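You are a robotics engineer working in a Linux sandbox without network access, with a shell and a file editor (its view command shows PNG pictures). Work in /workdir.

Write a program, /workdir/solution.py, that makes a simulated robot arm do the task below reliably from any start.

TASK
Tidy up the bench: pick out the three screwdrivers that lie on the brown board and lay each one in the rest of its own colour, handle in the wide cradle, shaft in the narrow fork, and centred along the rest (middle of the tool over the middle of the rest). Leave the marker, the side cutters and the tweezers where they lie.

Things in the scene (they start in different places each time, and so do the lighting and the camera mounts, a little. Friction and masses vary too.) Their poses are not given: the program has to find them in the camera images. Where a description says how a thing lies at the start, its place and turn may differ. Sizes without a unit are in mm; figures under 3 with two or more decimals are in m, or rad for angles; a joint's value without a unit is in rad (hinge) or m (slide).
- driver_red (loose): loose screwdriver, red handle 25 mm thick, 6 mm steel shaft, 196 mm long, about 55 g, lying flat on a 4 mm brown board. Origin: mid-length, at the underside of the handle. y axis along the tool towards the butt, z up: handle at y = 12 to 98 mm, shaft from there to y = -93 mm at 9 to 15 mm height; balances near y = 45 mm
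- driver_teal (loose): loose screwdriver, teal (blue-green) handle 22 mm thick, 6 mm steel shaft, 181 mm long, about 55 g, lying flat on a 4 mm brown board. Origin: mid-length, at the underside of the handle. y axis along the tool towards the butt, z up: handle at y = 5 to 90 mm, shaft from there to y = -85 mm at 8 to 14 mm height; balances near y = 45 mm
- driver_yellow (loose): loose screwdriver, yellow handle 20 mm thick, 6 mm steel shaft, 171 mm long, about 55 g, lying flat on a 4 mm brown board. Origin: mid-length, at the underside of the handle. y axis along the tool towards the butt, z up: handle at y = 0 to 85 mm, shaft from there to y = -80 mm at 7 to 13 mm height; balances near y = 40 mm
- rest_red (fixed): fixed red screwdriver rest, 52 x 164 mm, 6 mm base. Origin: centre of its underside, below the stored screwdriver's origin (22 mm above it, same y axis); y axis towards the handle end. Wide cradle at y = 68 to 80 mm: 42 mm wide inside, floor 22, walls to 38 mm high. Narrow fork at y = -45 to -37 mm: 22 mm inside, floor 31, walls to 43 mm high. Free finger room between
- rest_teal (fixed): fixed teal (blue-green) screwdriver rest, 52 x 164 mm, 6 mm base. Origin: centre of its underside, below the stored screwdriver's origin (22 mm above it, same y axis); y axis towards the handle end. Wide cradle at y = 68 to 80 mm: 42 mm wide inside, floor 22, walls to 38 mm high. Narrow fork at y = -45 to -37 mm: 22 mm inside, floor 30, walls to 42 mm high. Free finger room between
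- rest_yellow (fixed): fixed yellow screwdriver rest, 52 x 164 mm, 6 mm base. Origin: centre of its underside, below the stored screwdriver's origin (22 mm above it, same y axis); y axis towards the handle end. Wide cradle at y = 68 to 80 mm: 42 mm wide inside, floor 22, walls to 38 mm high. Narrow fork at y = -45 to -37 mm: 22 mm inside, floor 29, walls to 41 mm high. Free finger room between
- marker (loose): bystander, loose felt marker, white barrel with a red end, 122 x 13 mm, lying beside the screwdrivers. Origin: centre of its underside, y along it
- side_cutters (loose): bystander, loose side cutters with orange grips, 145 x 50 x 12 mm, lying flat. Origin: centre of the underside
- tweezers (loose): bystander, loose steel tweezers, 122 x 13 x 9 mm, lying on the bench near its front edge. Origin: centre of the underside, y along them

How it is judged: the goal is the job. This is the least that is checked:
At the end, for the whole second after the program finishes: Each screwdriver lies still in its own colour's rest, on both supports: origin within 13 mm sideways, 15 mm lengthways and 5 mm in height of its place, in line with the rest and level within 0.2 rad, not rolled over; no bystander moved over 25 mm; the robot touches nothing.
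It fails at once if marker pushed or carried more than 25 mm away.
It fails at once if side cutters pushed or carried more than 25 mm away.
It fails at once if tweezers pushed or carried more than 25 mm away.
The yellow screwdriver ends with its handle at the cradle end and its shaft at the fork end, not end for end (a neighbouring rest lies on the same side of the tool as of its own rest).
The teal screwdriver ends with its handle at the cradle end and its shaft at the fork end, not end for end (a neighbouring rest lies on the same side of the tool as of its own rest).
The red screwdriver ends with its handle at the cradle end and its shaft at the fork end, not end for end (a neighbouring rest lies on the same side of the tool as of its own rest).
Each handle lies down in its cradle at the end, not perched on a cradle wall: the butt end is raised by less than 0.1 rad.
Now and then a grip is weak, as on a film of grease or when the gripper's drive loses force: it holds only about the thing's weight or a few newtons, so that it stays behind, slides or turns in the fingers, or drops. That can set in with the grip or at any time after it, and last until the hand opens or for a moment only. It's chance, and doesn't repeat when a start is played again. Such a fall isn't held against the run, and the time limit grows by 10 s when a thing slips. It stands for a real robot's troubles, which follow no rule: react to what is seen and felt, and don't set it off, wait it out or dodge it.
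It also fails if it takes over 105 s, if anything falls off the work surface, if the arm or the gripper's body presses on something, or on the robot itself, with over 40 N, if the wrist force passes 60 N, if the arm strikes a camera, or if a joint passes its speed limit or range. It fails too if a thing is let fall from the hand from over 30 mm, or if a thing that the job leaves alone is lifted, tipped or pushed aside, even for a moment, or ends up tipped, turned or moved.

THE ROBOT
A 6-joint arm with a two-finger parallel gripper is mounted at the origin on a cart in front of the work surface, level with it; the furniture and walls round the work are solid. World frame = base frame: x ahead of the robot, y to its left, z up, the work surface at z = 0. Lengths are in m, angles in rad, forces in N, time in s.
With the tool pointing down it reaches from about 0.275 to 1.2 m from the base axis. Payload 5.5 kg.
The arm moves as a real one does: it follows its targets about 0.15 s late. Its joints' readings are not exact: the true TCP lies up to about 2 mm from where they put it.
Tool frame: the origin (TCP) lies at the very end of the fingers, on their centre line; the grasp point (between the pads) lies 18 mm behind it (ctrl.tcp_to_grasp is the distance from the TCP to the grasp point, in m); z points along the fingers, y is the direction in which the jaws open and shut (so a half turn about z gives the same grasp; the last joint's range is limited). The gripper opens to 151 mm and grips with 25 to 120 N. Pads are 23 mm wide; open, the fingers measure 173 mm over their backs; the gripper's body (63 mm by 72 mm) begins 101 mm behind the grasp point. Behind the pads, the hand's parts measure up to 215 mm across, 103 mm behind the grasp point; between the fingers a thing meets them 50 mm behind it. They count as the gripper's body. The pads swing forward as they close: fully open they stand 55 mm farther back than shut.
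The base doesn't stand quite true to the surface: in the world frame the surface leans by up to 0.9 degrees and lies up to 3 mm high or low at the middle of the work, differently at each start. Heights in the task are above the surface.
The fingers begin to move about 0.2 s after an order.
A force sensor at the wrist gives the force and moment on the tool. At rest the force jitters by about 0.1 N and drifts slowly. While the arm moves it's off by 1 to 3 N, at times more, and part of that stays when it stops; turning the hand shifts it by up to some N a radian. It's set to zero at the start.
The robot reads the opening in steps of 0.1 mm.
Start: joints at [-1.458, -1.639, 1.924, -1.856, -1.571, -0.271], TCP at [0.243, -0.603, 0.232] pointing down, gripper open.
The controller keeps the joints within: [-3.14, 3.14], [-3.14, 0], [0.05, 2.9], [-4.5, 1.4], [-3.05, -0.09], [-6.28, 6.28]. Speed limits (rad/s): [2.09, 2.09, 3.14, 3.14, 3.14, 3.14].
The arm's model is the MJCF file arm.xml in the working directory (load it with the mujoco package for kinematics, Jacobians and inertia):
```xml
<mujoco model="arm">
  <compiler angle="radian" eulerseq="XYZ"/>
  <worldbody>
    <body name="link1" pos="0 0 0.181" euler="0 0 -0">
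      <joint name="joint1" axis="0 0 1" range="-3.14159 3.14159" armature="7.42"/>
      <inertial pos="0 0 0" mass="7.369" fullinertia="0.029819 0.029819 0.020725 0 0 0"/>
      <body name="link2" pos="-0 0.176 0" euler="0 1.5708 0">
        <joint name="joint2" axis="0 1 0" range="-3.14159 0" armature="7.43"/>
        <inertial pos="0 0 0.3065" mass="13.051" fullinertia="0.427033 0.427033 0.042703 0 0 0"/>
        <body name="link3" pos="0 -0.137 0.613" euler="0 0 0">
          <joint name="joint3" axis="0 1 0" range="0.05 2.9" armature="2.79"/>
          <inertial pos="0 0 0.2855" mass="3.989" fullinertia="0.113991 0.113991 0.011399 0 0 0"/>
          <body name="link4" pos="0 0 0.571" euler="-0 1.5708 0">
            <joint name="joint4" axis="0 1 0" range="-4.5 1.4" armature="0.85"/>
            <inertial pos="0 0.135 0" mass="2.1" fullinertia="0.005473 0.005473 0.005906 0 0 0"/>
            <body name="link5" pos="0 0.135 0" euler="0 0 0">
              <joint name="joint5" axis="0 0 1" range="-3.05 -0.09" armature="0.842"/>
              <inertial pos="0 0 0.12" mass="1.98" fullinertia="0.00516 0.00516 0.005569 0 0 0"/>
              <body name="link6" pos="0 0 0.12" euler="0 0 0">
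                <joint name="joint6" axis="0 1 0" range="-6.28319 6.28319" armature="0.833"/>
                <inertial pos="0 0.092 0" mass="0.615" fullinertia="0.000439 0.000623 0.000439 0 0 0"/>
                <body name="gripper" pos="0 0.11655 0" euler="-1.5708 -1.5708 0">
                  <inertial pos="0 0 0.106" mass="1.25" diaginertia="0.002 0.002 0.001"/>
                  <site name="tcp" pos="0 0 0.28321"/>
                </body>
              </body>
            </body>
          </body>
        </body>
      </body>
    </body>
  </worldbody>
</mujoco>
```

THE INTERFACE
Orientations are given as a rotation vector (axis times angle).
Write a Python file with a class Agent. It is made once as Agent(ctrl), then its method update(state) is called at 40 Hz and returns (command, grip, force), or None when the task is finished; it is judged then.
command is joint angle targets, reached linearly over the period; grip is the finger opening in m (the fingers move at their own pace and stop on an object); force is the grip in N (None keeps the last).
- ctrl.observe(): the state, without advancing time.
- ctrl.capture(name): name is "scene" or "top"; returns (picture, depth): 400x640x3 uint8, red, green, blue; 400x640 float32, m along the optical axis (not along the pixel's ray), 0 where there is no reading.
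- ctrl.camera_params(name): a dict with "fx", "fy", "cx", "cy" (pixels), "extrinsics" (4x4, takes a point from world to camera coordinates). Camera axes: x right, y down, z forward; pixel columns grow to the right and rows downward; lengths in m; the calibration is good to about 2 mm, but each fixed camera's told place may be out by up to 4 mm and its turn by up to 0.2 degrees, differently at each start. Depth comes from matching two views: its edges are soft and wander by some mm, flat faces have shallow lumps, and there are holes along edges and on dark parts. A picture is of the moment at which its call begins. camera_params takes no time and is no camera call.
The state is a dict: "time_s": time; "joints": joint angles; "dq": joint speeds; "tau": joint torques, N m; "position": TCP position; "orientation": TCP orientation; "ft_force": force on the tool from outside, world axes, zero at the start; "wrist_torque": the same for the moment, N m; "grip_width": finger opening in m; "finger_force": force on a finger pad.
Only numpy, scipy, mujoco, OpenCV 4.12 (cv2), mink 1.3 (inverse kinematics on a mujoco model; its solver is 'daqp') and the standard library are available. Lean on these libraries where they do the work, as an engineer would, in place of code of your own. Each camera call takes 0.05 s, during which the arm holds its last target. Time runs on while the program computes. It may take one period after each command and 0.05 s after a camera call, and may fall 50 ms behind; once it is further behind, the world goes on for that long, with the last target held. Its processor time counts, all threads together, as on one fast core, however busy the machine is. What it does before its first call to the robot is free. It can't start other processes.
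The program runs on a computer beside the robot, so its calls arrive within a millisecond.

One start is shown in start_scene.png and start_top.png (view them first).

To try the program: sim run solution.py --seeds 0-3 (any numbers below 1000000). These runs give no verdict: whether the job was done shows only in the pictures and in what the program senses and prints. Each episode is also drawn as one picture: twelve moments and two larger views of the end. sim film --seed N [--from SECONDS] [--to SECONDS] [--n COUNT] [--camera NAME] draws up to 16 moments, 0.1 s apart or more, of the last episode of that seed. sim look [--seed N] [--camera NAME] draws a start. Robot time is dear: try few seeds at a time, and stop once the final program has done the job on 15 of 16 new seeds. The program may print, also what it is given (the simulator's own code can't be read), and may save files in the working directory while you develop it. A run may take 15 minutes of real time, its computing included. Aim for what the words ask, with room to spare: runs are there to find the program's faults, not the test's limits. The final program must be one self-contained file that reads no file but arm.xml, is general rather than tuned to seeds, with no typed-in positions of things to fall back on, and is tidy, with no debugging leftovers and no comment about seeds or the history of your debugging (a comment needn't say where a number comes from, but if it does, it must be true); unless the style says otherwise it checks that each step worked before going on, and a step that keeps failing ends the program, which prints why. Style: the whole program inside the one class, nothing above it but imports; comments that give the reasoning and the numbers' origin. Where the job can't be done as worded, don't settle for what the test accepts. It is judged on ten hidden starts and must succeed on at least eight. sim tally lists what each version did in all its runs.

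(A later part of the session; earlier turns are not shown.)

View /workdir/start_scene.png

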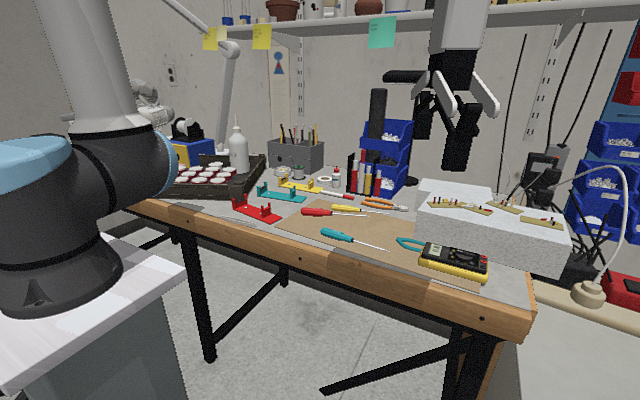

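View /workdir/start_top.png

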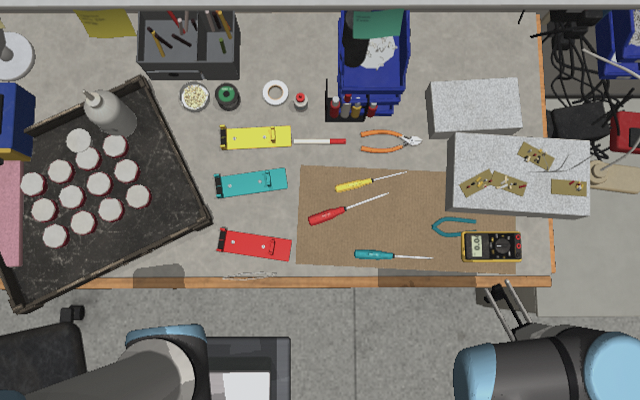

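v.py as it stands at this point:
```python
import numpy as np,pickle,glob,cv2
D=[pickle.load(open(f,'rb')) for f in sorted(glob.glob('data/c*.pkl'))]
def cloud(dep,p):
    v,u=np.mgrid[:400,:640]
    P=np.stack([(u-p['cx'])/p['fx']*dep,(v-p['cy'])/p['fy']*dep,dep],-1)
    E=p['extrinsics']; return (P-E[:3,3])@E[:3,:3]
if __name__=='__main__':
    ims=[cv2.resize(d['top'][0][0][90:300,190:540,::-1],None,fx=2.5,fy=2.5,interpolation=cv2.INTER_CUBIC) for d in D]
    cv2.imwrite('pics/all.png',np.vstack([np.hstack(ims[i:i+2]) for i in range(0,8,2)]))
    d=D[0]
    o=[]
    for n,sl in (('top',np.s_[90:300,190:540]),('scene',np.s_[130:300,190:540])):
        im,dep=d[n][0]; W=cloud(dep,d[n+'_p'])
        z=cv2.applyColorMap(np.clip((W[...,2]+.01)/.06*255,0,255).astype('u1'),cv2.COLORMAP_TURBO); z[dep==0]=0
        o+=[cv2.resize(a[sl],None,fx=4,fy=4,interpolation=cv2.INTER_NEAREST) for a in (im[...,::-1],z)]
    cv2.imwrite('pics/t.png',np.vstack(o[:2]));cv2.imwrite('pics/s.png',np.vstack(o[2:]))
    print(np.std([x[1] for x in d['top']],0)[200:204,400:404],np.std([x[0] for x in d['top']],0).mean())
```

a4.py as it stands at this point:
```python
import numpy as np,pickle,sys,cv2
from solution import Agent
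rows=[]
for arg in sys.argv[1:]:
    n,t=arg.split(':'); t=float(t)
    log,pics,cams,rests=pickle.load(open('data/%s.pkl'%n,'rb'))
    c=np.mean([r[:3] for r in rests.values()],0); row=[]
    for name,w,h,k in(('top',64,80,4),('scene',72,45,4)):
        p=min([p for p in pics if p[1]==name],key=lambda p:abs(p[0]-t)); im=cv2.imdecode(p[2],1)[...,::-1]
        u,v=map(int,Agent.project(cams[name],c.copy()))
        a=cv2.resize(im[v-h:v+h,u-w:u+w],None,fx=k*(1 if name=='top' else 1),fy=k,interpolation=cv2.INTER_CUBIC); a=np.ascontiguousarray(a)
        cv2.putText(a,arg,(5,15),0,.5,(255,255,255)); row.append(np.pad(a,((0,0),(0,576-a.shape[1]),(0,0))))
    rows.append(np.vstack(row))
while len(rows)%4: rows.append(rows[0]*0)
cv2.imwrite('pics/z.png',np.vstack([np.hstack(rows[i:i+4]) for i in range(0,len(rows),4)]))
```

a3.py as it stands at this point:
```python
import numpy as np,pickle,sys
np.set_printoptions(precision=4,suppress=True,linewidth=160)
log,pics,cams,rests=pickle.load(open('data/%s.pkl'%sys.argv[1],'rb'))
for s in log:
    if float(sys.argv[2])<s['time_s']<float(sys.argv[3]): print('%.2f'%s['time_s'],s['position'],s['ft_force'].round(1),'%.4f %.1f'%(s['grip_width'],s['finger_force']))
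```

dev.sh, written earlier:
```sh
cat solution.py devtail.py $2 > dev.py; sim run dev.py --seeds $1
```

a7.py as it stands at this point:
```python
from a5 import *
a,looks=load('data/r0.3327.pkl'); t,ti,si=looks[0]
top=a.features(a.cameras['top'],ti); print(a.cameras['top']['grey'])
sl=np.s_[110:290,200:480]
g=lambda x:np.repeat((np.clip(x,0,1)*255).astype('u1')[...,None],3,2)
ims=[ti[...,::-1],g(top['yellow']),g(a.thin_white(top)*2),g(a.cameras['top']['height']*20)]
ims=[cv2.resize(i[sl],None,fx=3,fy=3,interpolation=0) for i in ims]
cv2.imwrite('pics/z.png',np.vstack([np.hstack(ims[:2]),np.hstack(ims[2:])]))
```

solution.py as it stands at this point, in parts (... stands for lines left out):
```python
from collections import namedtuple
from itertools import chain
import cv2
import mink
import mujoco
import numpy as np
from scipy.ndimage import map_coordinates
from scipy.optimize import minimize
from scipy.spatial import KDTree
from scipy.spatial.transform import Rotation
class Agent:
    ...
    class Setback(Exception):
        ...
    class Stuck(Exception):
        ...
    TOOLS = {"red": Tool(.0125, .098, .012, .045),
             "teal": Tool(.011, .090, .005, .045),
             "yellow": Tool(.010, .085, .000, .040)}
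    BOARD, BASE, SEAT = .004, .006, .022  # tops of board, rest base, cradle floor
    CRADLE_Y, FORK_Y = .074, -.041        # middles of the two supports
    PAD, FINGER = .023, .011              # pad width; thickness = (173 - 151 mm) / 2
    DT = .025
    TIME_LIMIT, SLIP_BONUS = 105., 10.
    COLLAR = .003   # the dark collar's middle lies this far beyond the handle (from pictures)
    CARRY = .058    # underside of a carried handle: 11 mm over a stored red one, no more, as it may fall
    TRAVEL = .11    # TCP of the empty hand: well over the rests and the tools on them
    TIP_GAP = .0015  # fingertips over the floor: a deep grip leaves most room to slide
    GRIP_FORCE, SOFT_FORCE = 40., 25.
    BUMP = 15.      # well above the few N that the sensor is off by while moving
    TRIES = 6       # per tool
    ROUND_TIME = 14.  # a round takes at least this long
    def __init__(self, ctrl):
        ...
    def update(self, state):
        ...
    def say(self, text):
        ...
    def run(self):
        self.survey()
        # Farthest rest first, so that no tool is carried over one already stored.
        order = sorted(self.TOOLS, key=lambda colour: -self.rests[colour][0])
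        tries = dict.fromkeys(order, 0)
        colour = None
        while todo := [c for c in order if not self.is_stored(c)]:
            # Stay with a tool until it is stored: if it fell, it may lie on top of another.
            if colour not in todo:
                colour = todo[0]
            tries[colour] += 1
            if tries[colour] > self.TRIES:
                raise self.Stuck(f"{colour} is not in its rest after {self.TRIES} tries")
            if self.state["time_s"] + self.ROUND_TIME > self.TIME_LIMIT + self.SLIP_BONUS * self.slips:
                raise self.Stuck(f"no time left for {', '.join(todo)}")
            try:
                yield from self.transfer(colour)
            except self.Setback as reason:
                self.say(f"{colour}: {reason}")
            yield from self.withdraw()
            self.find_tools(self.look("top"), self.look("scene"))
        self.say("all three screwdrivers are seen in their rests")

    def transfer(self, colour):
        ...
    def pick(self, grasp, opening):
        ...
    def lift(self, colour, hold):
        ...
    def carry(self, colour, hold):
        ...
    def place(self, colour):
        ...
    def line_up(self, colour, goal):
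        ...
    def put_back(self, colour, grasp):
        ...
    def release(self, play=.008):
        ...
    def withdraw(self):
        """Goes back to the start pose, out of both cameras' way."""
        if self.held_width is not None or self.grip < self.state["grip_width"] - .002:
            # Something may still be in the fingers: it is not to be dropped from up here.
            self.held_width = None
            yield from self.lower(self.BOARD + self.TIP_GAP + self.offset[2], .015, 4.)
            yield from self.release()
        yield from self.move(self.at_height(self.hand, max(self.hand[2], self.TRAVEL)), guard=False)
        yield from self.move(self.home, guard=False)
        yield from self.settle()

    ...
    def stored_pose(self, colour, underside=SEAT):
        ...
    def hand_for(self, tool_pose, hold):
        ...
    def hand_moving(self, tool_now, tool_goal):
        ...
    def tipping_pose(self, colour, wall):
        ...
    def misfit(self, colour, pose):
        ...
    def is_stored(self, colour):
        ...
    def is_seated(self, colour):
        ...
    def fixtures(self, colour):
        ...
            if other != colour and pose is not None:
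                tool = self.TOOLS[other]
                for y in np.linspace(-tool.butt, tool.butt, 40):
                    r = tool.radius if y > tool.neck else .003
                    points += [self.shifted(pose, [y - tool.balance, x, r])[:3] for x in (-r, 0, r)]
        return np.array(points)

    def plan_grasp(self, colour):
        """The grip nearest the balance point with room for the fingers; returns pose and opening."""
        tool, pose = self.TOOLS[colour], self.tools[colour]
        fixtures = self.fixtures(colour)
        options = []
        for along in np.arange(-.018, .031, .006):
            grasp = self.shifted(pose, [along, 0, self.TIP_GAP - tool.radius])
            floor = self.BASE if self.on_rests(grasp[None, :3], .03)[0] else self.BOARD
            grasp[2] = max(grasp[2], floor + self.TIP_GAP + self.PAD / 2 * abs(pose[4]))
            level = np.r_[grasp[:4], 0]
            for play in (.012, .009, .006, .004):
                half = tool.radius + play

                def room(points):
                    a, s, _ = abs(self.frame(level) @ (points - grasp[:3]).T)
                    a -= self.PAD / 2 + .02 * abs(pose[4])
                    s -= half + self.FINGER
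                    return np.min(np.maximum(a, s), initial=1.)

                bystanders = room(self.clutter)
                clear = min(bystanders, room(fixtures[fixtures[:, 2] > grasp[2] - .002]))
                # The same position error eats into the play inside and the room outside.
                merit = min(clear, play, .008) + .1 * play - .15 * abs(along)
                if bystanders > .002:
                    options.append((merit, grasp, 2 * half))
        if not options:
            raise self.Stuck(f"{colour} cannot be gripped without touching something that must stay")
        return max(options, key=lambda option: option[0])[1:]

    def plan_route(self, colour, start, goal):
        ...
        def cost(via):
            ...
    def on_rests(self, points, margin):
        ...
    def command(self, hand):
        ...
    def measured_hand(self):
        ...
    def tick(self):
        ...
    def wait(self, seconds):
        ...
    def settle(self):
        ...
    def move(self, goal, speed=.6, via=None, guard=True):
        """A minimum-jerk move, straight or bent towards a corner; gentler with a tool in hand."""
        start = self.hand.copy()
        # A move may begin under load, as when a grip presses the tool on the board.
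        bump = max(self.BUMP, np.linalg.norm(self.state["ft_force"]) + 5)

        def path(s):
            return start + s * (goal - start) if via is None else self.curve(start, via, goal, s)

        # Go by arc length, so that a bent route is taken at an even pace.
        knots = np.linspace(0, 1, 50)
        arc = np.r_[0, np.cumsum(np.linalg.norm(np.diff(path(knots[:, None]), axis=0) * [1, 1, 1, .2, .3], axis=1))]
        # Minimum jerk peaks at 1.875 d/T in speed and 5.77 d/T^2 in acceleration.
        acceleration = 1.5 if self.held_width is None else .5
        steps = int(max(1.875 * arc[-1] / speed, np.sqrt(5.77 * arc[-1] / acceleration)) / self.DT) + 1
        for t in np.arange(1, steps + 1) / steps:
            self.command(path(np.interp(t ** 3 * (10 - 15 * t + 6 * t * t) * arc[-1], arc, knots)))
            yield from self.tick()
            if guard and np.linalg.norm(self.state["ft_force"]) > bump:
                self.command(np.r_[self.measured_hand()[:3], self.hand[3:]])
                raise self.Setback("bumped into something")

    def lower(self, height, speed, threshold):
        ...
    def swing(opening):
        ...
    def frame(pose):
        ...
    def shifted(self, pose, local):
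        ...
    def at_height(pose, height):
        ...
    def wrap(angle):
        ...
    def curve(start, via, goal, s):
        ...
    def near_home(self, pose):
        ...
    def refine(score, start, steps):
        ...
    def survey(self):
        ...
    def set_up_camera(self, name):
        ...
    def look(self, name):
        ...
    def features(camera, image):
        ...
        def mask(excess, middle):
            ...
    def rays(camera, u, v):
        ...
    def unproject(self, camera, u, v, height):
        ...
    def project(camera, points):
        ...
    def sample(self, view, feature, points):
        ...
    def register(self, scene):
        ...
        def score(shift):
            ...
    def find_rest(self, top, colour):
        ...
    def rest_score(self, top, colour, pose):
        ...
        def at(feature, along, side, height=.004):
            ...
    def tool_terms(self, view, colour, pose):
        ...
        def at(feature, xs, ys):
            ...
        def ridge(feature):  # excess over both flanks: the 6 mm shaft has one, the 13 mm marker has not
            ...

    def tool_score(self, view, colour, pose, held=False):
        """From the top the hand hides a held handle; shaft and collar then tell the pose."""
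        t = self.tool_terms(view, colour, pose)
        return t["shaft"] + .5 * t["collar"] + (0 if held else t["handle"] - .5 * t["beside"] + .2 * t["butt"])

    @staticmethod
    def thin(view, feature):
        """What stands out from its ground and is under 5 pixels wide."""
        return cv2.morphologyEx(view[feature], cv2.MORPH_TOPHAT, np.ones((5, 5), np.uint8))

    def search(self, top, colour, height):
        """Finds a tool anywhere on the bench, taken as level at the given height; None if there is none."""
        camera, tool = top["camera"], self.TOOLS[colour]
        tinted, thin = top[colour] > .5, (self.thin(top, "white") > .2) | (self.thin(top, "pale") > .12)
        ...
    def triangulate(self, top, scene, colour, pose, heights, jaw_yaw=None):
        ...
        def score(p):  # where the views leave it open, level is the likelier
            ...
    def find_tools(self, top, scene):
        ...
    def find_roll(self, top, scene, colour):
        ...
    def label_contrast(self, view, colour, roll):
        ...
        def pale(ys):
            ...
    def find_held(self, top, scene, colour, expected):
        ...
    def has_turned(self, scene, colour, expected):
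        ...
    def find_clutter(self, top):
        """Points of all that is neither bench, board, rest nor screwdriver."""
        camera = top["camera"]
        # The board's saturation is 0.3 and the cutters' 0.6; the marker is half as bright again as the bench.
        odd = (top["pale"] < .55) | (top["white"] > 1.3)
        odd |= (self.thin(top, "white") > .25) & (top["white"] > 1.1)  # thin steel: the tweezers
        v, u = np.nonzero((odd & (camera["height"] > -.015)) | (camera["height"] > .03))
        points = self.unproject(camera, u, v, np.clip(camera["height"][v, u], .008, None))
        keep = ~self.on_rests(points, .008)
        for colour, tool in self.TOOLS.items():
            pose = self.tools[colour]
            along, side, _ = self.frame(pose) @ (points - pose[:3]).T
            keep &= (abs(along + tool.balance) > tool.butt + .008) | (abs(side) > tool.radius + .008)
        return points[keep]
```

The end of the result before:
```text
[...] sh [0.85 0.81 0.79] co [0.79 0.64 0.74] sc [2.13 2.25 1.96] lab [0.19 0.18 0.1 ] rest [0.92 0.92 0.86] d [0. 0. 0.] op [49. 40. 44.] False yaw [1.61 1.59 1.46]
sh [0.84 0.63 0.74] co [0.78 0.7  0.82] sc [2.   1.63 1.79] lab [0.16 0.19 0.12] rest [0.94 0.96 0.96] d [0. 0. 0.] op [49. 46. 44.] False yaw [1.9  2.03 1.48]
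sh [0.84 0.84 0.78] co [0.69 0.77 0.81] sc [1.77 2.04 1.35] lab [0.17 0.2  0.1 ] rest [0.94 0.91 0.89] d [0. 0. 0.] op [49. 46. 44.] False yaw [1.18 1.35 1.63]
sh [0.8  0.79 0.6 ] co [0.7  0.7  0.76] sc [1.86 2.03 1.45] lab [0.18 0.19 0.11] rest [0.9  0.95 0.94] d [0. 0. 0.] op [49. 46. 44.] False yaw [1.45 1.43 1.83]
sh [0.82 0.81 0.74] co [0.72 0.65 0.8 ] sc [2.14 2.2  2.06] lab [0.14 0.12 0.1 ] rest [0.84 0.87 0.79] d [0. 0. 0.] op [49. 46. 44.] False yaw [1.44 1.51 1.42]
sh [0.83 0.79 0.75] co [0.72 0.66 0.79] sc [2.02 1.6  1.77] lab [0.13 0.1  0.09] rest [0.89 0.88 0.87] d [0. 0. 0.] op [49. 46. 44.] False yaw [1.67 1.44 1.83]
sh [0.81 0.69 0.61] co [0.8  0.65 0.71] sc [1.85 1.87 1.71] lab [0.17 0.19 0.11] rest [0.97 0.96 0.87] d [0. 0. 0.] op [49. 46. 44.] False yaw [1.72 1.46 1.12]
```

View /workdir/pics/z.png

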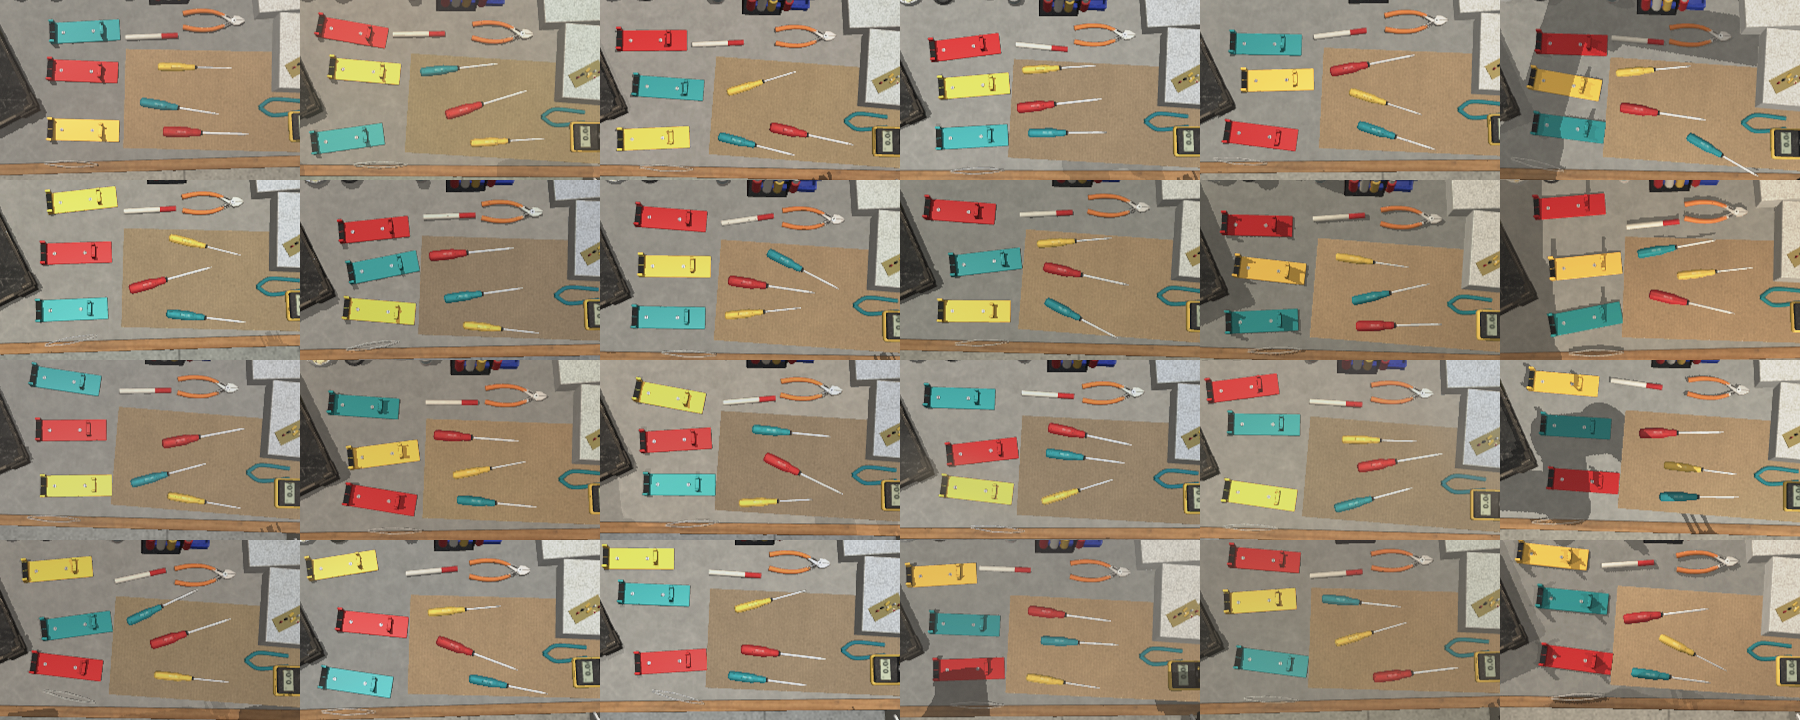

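```bash
cd /workdir; python - <<'E'
s=open('solution.py').read()
def rep(a,b):
    global s
    assert s.count(a)==1,a
    s=s.replace(a,b)
rep('''    def thin(view, feature):
        """What stands out from its ground and is under 5 pixels wide."""
        return cv2.morphologyEx(view[feature], cv2.MORPH_TOPHAT, np.ones((5, 5), np.uint8))''','''    def thin(view, feature, pixels=5):
        """By how much narrow things stand out from their ground."""
        return cv2.morphologyEx(view[feature], cv2.MORPH_TOPHAT, np.ones((pixels, pixels), np.uint8))''')
a=s.index("        # The board's saturation"); b=s.index("        v, u = np.nonzero((odd")
s=s[:a]+'''        # Strongly coloured (the board's paleness is 0.7, the cutters' 0.4), or white or steel:
        # lighter than the bench around it, be that in the light or in shadow.
        odd = (top["pale"] < .55) | ((top["pale"] > .8) & (self.thin(top, "bright", 9) > .2 * top["bright"]))
'''+s[b:]
rep('''            keep &= (abs(along + tool.balance) > tool.butt + .008) | (abs(side) > tool.radius + .008)
''','''            radius = np.where(along + tool.balance > tool.neck - .01, tool.radius, .003)
            keep &= (abs(along + tool.balance) > tool.butt + .005) | (abs(side) > radius + .005)
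''')
rep('''        colour = None
        while''','''        # Until the camera's error is known, a grip may push its tool up to 1 cm sideways,
        # so the first is one with room around it.
        colour = max(order, key=lambda c: min(self.room_around(c), .015))
        while''')
rep('''    def plan_grasp(self''','''    def room_around(self, colour):
        """The distance from a tool's axis to the nearest thing that must stay."""
        tool, pose = self.TOOLS[colour], self.tools[colour]
        along, side, _ = self.frame(pose) @ (self.clutter - pose[:3]).T
        return np.hypot(np.maximum(abs(along + tool.balance) - tool.butt, 0), side).min()

    def plan_grasp(self''')
rep("if self.held_width is not None or self.grip < self.state[\"grip_width\"] - .002:","if self.grip == 0 and self.state[\"grip_width\"] > .002:")
rep('''        # Go by arc length, so that a bent route is taken at an even pace.
        knots = np.linspace(0, 1, 50)
        arc = np.r_[0, np.cumsum(np.linalg.norm(np.diff(path(knots[:, None]), axis=0) * [1, 1, 1, .2, .3], axis=1))]
''','''        # Go by arc length, so that a bent route is taken at an even pace. A radian counts
        # as 0.35 m, which keeps a turn at full speed to 1.7 of the wrist's 3.14 rad/s.
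        knots = np.linspace(0, 1, 50)
        legs = np.diff(path(knots[:, None]), axis=0) * [1, 1, 1, .35, .35]
        arc = np.r_[0, np.cumsum(np.linalg.norm(legs, axis=1))]
''')
open('solution.py','w').write(s)
d=open('devtail.py').read()
d=d.replace('''w {s.state["grip_width"]:.4f}\'''','''w {s.state["grip_width"]:.4f} \'+("" if p is None else "sh %.2f co %.2f"%tuple(s.tool_terms(t,c,p)[k] for k in("shaft","collar")))''')
open('devtail.py','w').write(d)
E
cat > t4.py <<'E'
from v import *
from solution import Agent
class C:
    def __init__(s,d): s.d=d
    def capture(s,n): return s.d[n][0]
    def observe(s): return s.d['state']
    def camera_params(s,n): return s.d[n+'_p']
out=[]
for d in D:
    a=Agent(C(d)); a.survey(); print([(round(a.room_around(c)*1e3),round(a.plan_grasp(c)[1]*1e3)) for c in a.TOOLS],end=' ')
    im=d['top'][0][0][...,::-1].copy(); u,v=a.project(a.cameras['top'],a.clutter); im[np.rint(v).astype(int).clip(0,399),np.rint(u).astype(int).clip(0,639)]=(255,0,0)
    out.append(im[110:290,180:480])
cv2.imwrite('pics/z.png',np.vstack([np.hstack(out[i:i+6]) for i in range(8,32,6)]))
E
python t4.py; sh dev.sh 12,17,18,19 droptail.py | grep -v "lower v=0.007"
```

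View /workdir/pics/z.png

```text
[(52, 49), (58, 46), (42, 44)] [(46, 49), (64, 46), (44, 44)] [(55, 49), (65, 46), (94, 44)] [(52, 49), (68, 46), (84, 44)] [(34, 49), (60, 46), (19, 44)] [(79, 49), (63, 46), (40, 44)] [(39, 49), (53, 46), (48, 44)] [(37, 49), (24, 46), (44, 44)] [(60, 49), (93, 46), (66, 44)] [(66, 49), (46, 46), (36, 44)] [(34, 49), (32, 46), (58, 44)] [(109, 49), (87, 46), (39, 44)] [(53, 43), (26, 46), (82, 44)] [(59, 49), (8, 46), (28, 44)] [(111, 49), (34, 46), (62, 44)] [(62, 49), (75, 46), (31, 44)] [(92, 49), (48, 46), (86, 44)] [(69, 49), (17, 46), (52, 44)] [(42, 49), (60, 46), (84, 44)] [(68, 49), (24, 46), (51, 44)] [(37, 49), (96, 46), (34, 44)] [(76, 49), (53, 46), (86, 44)] [(46, 49), (65, 46), (40, 44)] [(73, 43), (74, 40), (77, 44)] [(26, 49), (68, 46), (78, 44)] [(78, 49), (40, 40), (38, 44)] [(67, 49), (9, 46), (62, 44)] [(69, 49), (22, 46), (61, 44)] [(40, 49), (34, 46), (44, 44)] [(87, 49), (56, 46), (73, 44)] [(25, 49), (53, 46), (104, 44)] [(39, 49), (41, 46), (66, 44)] seed 12: ran (81.53 s, 2.75 s of it while the program computed)
  peaks (forces smoothed over 0.04 s; joint_speed as a share of its limit): {'wrist_N': 12.25, 'joint_speed': 0.49}
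  printed:
      8.2 s    peak 16 N
      8.4 s    lower v=0.005 contact=True above limit 10.0
     13.8 s    DROP 0.77
     14.0 s    grip 0.0243 0 at h 0.053
     14.4 s  red: slipped out of the fingers
     17.4 s    red:[ 0.618 -0.07   0.022  1.647  0.094] r-1/-0.0 teal:[ 0.513 -0.348  0.015  1.668  0.   ] r0/1.0 yellow:[ 0.573 -0.393  0.014  1.479  0.   ] r0/1.0
     27.1 s    held red [-0.0015  0.003  -0.0069  0.     -0.0992] off [ 0.      0.     -0.0062] w 0.0247 sh 0.93 co 0.56
     28.2 s    held red [ 0.     -0.0003  0.0008  0.      0.0138] off [ 0.0018 -0.0002 -0.0062] w 0.0247 sh 0.92 co 0.39
     32.7 s  red: had rolled over, tipped it a quarter turn
     35.9 s    red:[-1.3  4.6 -7.2] r0/1.0 teal:[ 0.513 -0.348  0.015  1.668  0.   ] r0/1.0 yellow:[ 0.573 -0.393  0.014  1.479  0.   ] r0/1.0
     45.1 s    held teal [0.001  0.0016 0.002  0.     0.0116] off [ 0.0018 -0.0002 -0.0062] w 0.0190 sh 0.90 co 0.69
     52.0 s    red:[-1.3  4.6 -7.2] r0/1.0 teal:[-1.6 -1.  -1.5] r0/1.0 yellow:[ 0.573 -0.393  0.014  1.479  0.   ] r0/1.0
     60.6 s    DROP 0.86
     60.9 s    grip 0.0190 1 at h 0.053
     61.2 s  yellow: slipped out of the fingers
     63.8 s    red:[-1.3  4.6 -7.2] r0/1.0 teal:[-1.6 -1.  -1.5] r0/1.0 yellow:[ 0.514 -0.107  0.014  1.641  0.   ] r1/0.1
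     72.4 s    held yellow [ 0.002   0.0018 -0.0055  0.      0.0222] off [ 0.001  -0.0001 -0.0062] w 0.0170 sh 0.82 co 0.80
     77.2 s  yellow: had rolled over, tipped it a quarter turn
     79.9 s    red:[-1.3  4.6 -7.2] r0/1.0 teal:[-1.6 -1.1 -1.5] r0/1.0 yellow:[-3.9 -3.3 -1.9] r0/1.1
     79.9 s  all three screwdrivers are seen in their rests
    r0.3341
seed 17: ran (88.03 s, 2.67 s of it while the program computed)
  peaks (forces smoothed over 0.04 s; joint_speed as a share of its limit): {'wrist_N': 38.16, 'joint_speed': 0.49}
  printed:
      6.5 s    peak 17 N
      6.6 s    lower v=0.005 contact=True above limit 19.7
     10.4 s    DROP 0.29
     10.7 s    grip 0.0217 0 at h 0.063
     10.9 s    grip 0.0207 13 at h 0.063
     10.9 s    grip 0.0184 41 at h 0.063
     10.9 s    peak 14 N
     11.7 s    grip 0.0182 51 at h 0.062
     11.8 s    peak 17 N
     12.1 s    grip 0.0182 41 at h 0.062
     12.7 s  teal: bumped into something
     12.8 s    peak 47 N
     15.3 s    lower v=0.015 contact=True above limit 25.9
     15.6 s    peak 20 N
     18.6 s    red:[ 0.421 -0.347  0.016  1.626  0.   ] r0/1.0 teal:[ 0.573 -0.149  0.015  1.578  0.   ] r0/1.1 yellow:[ 0.526 -0.408  0.014  1.694  0.   ] r0/1.0
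     27.5 s    held teal [-0.0002  0.0013 -0.0038  0.     -0.0136] off [0.     0.     0.0031] w 0.0230 sh 0.89 co 0.66
     34.7 s    red:[ 0.421 -0.347  0.016  1.626  0.   ] r0/1.0 teal:[-1.3  4.1  0.6] r0/1.1 yellow:[ 0.526 -0.408  0.014  1.693  0.   ] r0/1.0
     43.9 s    held yellow [-0.0016  0.0015 -0.0001  0.     -0.0001] off [0.0001 0.     0.0031] w 0.0164 sh 0.73 co 0.78
     51.0 s    red:[ 0.421 -0.347  0.016  1.626  0.   ] r0/1.0 teal:[-1.3  4.1  0.6] r0/1.1 yellow:[-0.3  0.8  0.3] r0/1.0
     58.3 s    DROP 0.43
     58.6 s    grip 0.0243 0 at h 0.063
     58.8 s    grip 0.0203 41 at h 0.063
     59.7 s    held red [-0.0026 -0.0045 -0.0172  0.     -0.1498] off [0.0017 0.0001 0.0031] w 0.0203 sh 0.92 co 0.75
     61.1 s    held red [-0.0007 -0.0188 -0.0017  0.     -0.0077] off [ 0.0041 -0.      0.0031] w 0.0203 sh 0.78 co 0.53
     66.1 s    lower v=0.025 contact=True above limit 10.8
     67.1 s    peak 17 N
     67.2 s    lower v=0.01 contact=True above limit 19.0
     67.8 s  red: it sits too far askew in the hand
     69.9 s    red:[ 0.42  -0.355  0.016  1.645  0.   ] r0/1.0 teal:[-1.3  4.   0.6] r0/1.1 yellow:[-0.3  0.8  0.4] r0/1.0
     78.7 s    held red [ 0.0018  0.0038 -0.0006  0.      0.0097] off [ 0.0042 -0.      0.0031] w 0.0217 sh 0.86 co 0.76
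     79.4 s    held red [-0.0002 -0.0005 -0.0005  0.      0.0032] off [0.0025 0.     0.0031] w 0.0217 sh 0.87 co 0.77
     86.5 s    red:[-1.   0.  -0.1] r0/1.0 teal:[-1.3  4.   0.6] r0/1.1 yellow:[-0.3  0.8  0.3] r0/1.0
     86.5 s  all three screwdrivers are seen in their rests
    r0.3593
seed 18: ran (76.94 s, 2.77 s of it while the program computed)
  peaks (forces smoothed over 0.04 s; joint_speed as a share of its limit): {'wrist_N': 11.56, 'joint_speed': 0.49}
  printed:
      6.6 s    peak 16 N
      6.8 s    lower v=0.005 contact=True above limit 17.6
     12.2 s    DROP 0.79
     12.4 s    grip 0.0217 0 at h 0.060
     12.8 s  teal: slipped out of the fingers
     15.7 s    red:[ 0.495 -0.303  0.016  1.586  0.   ] r0/1.0 teal:[ 0.608 -0.08   0.015  1.585  0.   ] r-1/0.0 yellow:[ 0.575 -0.352  0.014  1.464  0.   ] r0/1.0
     24.4 s    held teal [ 0.0009  0.0003 -0.0056  0.     -0.018 ] off [0.    0.    0.001] w 0.0197 sh 0.94 co 0.45
     29.2 s  teal: had rolled over, tipped it a quarter turn
     32.2 s    red:[ 0.495 -0.303  0.016  1.585  0.   ] r0/1.0 teal:[-1.   1.7  4.3] r0/1.1 yellow:[ 0.575 -0.352  0.014  1.465  0.   ] r0/1.0
     41.5 s    held yellow [ 0.0013 -0.0006  0.0013  0.      0.0025] off [-0.0009 -0.      0.001 ] w 0.0164 sh 0.87 co 0.52
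     48.6 s    red:[ 0.495 -0.303  0.016  1.585  0.   ] r0/1.0 teal:[-1.4  1.7  4.3] r0/1.1 yellow:[ 0.5  0.1 -0.1] r0/1.1
     56.1 s    DROP 0.41
     56.4 s    grip 0.0243 0 at h 0.060
     56.7 s  red: slipped out of the fingers
     59.4 s    red:[ 0.512 -0.158  0.016  1.472  0.   ] r-1/0.0 teal:[-1.   1.7  4.4] r0/1.1 yellow:[ 0.5  0.1 -0.1] r0/1.1
     67.7 s    held red [-0.001   0.0016 -0.0051  0.     -0.0058] off [-0.0021 -0.0001  0.001 ] w 0.0226 sh 0.91 co 0.52
     72.5 s  red: had rolled over, tipped it a quarter turn
     75.3 s    red:[-2.8 -0.3  1. ] r0/1.0 teal:[-2.   1.8  4.4] r0/1.1 yellow:[ 0.5  0.1 -0.1] r0/1.1
     75.3 s  all three screwdrivers are seen in their rests
    r0.3189
seed 19: ran (93.27 s, 3.19 s of it while the program computed)
  peaks (forces smoothed over 0.04 s; joint_speed as a share of its limit): {'wrist_N': 13.15, 'joint_speed': 0.5}
  printed:
      7.0 s    peak 17 N
      7.2 s    lower v=0.005 contact=True above limit 15.5
     13.0 s    DROP 0.85
     13.2 s    grip 0.0217 0 at h 0.058
     13.6 s  teal: slipped out of the fingers
     16.5 s    red:[ 0.561 -0.369  0.016  1.499  0.   ] r0/1.0 teal:[ 0.601 -0.08   0.015  1.815  0.   ] r1/0.0 yellow:[ 0.494 -0.29   0.014  1.572  0.   ] r0/1.0
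     25.5 s    held teal [ 0.0011  0.0011 -0.0052  0.     -0.0023] off [ 0.      0.     -0.0011] w 0.0197 sh 0.90 co 0.68
     30.2 s  teal: had rolled over, tipped it a quarter turn
     33.3 s    red:[ 0.561 -0.369  0.016  1.499  0.   ] r0/1.0 teal:[ 0.681 -0.066  0.032  1.55  -0.011] r0/0.7 yellow:[ 0.494 -0.29   0.014  1.571  0.   ] r0/1.0
     41.7 s    held teal [ 0.0001  0.0003 -0.0002  0.      0.0067] off [-0.0011 -0.     -0.0011] w 0.0190 sh 0.92 co 0.68
     49.0 s    red:[ 0.561 -0.369  0.016  1.499  0.   ] r0/1.0 teal:[-0.4 -0.4 -0.5] r0/0.8 yellow:[ 0.494 -0.29   0.014  1.572  0.   ] r0/1.0
     57.5 s    DROP 0.88
     57.7 s    grip 0.0243 0 at h 0.058
     58.1 s  red: slipped out of the fingers
     60.9 s    red:[ 0.549 -0.09   0.034  1.437  0.004] r0/1.0 teal:[-0.4 -0.4 -0.5] r0/0.8 yellow:[ 0.494 -0.29   0.014  1.571  0.   ] r0/1.0
     68.9 s    held red [-0.0001  0.001  -0.0003  0.     -0.0025] off [-0.0012 -0.     -0.0011] w 0.0215 sh 0.91 co 0.70
     76.1 s    red:[-2.5  0.1 -0.3] r0/1.0 teal:[-0.4 -0.4 -0.5] r0/0.8 yellow:[ 0.494 -0.29   0.014  1.572  0.   ] r0/1.0
     84.7 s    held yellow [0.0017 0.0011 0.0008 0.     0.0151] off [-0.0009 -0.0001 -0.0011] w 0.0164 sh 0.83 co 0.78
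     91.7 s    red:[-2.5  0.1 -0.3] r0/1.0 teal:[-0.4 -0.4 -0.5] r0/0.8 yellow:[-1.7  1.   0.1] r0/1.0
     91.7 s  all three screwdrivers are seen in their rests
    r0.3344
seed 12 drawn, picture: /workdir/pics/film_49_12.png
seed 17 drawn, picture: /workdir/pics/film_49_17.png
seed 18 drawn, picture: /workdir/pics/film_49_18.png
seed 19 drawn, picture: /workdir/pics/film_49_19.png
4 run
```

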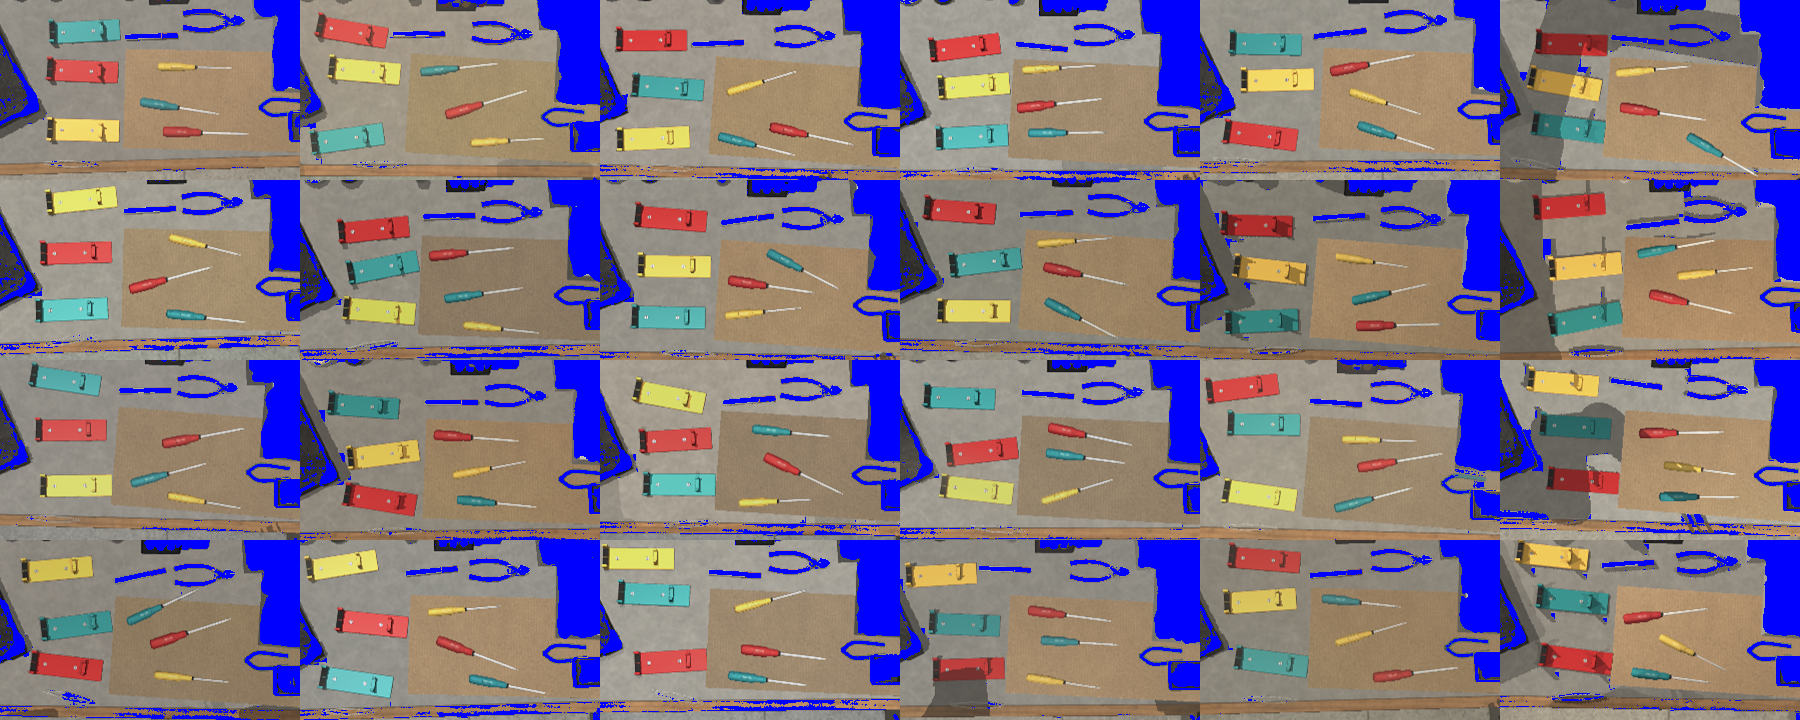

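```bash
cd /workdir; python a4.py r0.3593:18.5 r0.3593:59.7 r0.3593:61.1 r0.3593:86; python a3.py r0.3593 11.5 13 | awk 'NR%2==0'; sim film --seed 17 --from 10.6 --to 15.5 --n 12
```

View /workdir/pics/z.png

```text
11.55 [ 0.6347 -0.0739  0.0632] [-9.8 -1.7 -1. ] 0.0182 43.2
11.60 [ 0.6366 -0.0735  0.0626] [-16.6  -3.   -1.2] 0.0182 47.2
11.65 [ 0.6382 -0.0732  0.0621] [-16.   -2.4   0.4] 0.0182 51.5
11.70 [ 0.6376 -0.0733  0.0617] [-16.9  -1.1   0.8] 0.0182 50.9
11.75 [ 0.6363 -0.0732  0.0614] [-14.7  -0.4   0.8] 0.0182 48.3
11.80 [ 0.6355 -0.0733  0.0614] [-12.7   0.1   1.2] 0.0182 46.9
11.85 [ 0.635  -0.0734  0.0615] [-11.1   1.7   1.6] 0.0182 46.0
11.90 [ 0.6344 -0.0737  0.0616] [-9.3  2.2  1.1] 0.0182 45.0
11.95 [ 0.6336 -0.0744  0.0617] [-7.1  2.3  0.3] 0.0182 43.7
12.00 [ 0.6326 -0.0754  0.0618] [-3.9  1.   0.1] 0.0182 42.3
12.05 [ 0.6312 -0.0768  0.0621] [ 0.7 -0.   0.1] 0.0182 41.1
12.10 [ 0.6292 -0.0787  0.0624] [ 1.6 -0.7  0.1] 0.0182 41.1
12.15 [ 0.6264 -0.081   0.0624] [ 0.8  0.2 -0.3] 0.0182 41.1
12.20 [ 0.6227 -0.0837  0.0624] [ 1.  -0.2 -1.2] 0.0182 41.1
12.25 [ 0.6183 -0.0868  0.0623] [ 0.5  0.8 -0.7] 0.0182 41.1
12.30 [ 0.6133 -0.0905  0.0623] [ 1.1  1.1 -0.6] 0.0182 41.1
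12.35 [ 0.6077 -0.0947  0.0623] [ 1.7 -0.4 -0.4] 0.0182 41.1
12.40 [ 0.6014 -0.0993  0.0622] [ 0.5 -0.8 -1.7] 0.0182 41.1
12.45 [ 0.5945 -0.1044  0.0622] [ 0.9 -0.4 -1.5] 0.0182 41.1
12.50 [ 0.5871 -0.11    0.0621] [-0.2 -0.2 -0.1] 0.0182 41.1
12.55 [ 0.5792 -0.1159  0.062 ] [-0.8  1.2 -0.1] 0.0182 41.1
12.60 [ 0.5708 -0.1223  0.0619] [-1.4 -0.   0.2] 0.0182 41.1
12.65 [ 0.5628 -0.1289  0.0621] [18.3  3.9  0.1] 0.0182 42.3
12.70 [ 0.5567 -0.1362  0.0635] [43.5 14.7  9.9] 0.0182 59.0
12.75 [ 0.554  -0.1412  0.0652] [ 35.  -10.3   5.3] 0.0182 65.9
12.80 [ 0.5563 -0.1402  0.0656] [22.3 -3.6  4. ] 0.0182 55.9
12.85 [ 0.5581 -0.1374  0.0649] [13.7 -1.4  1.7] 0.0182 51.2
12.90 [ 0.5591 -0.1353  0.0641] [ 8.1 -0.5  1. ] 0.0182 49.0
12.95 [ 0.5595 -0.134   0.0636] [ 5.3 -0.1  0.2] 0.0182 48.0
picture: /workdir/pics/part_0_17.png
```

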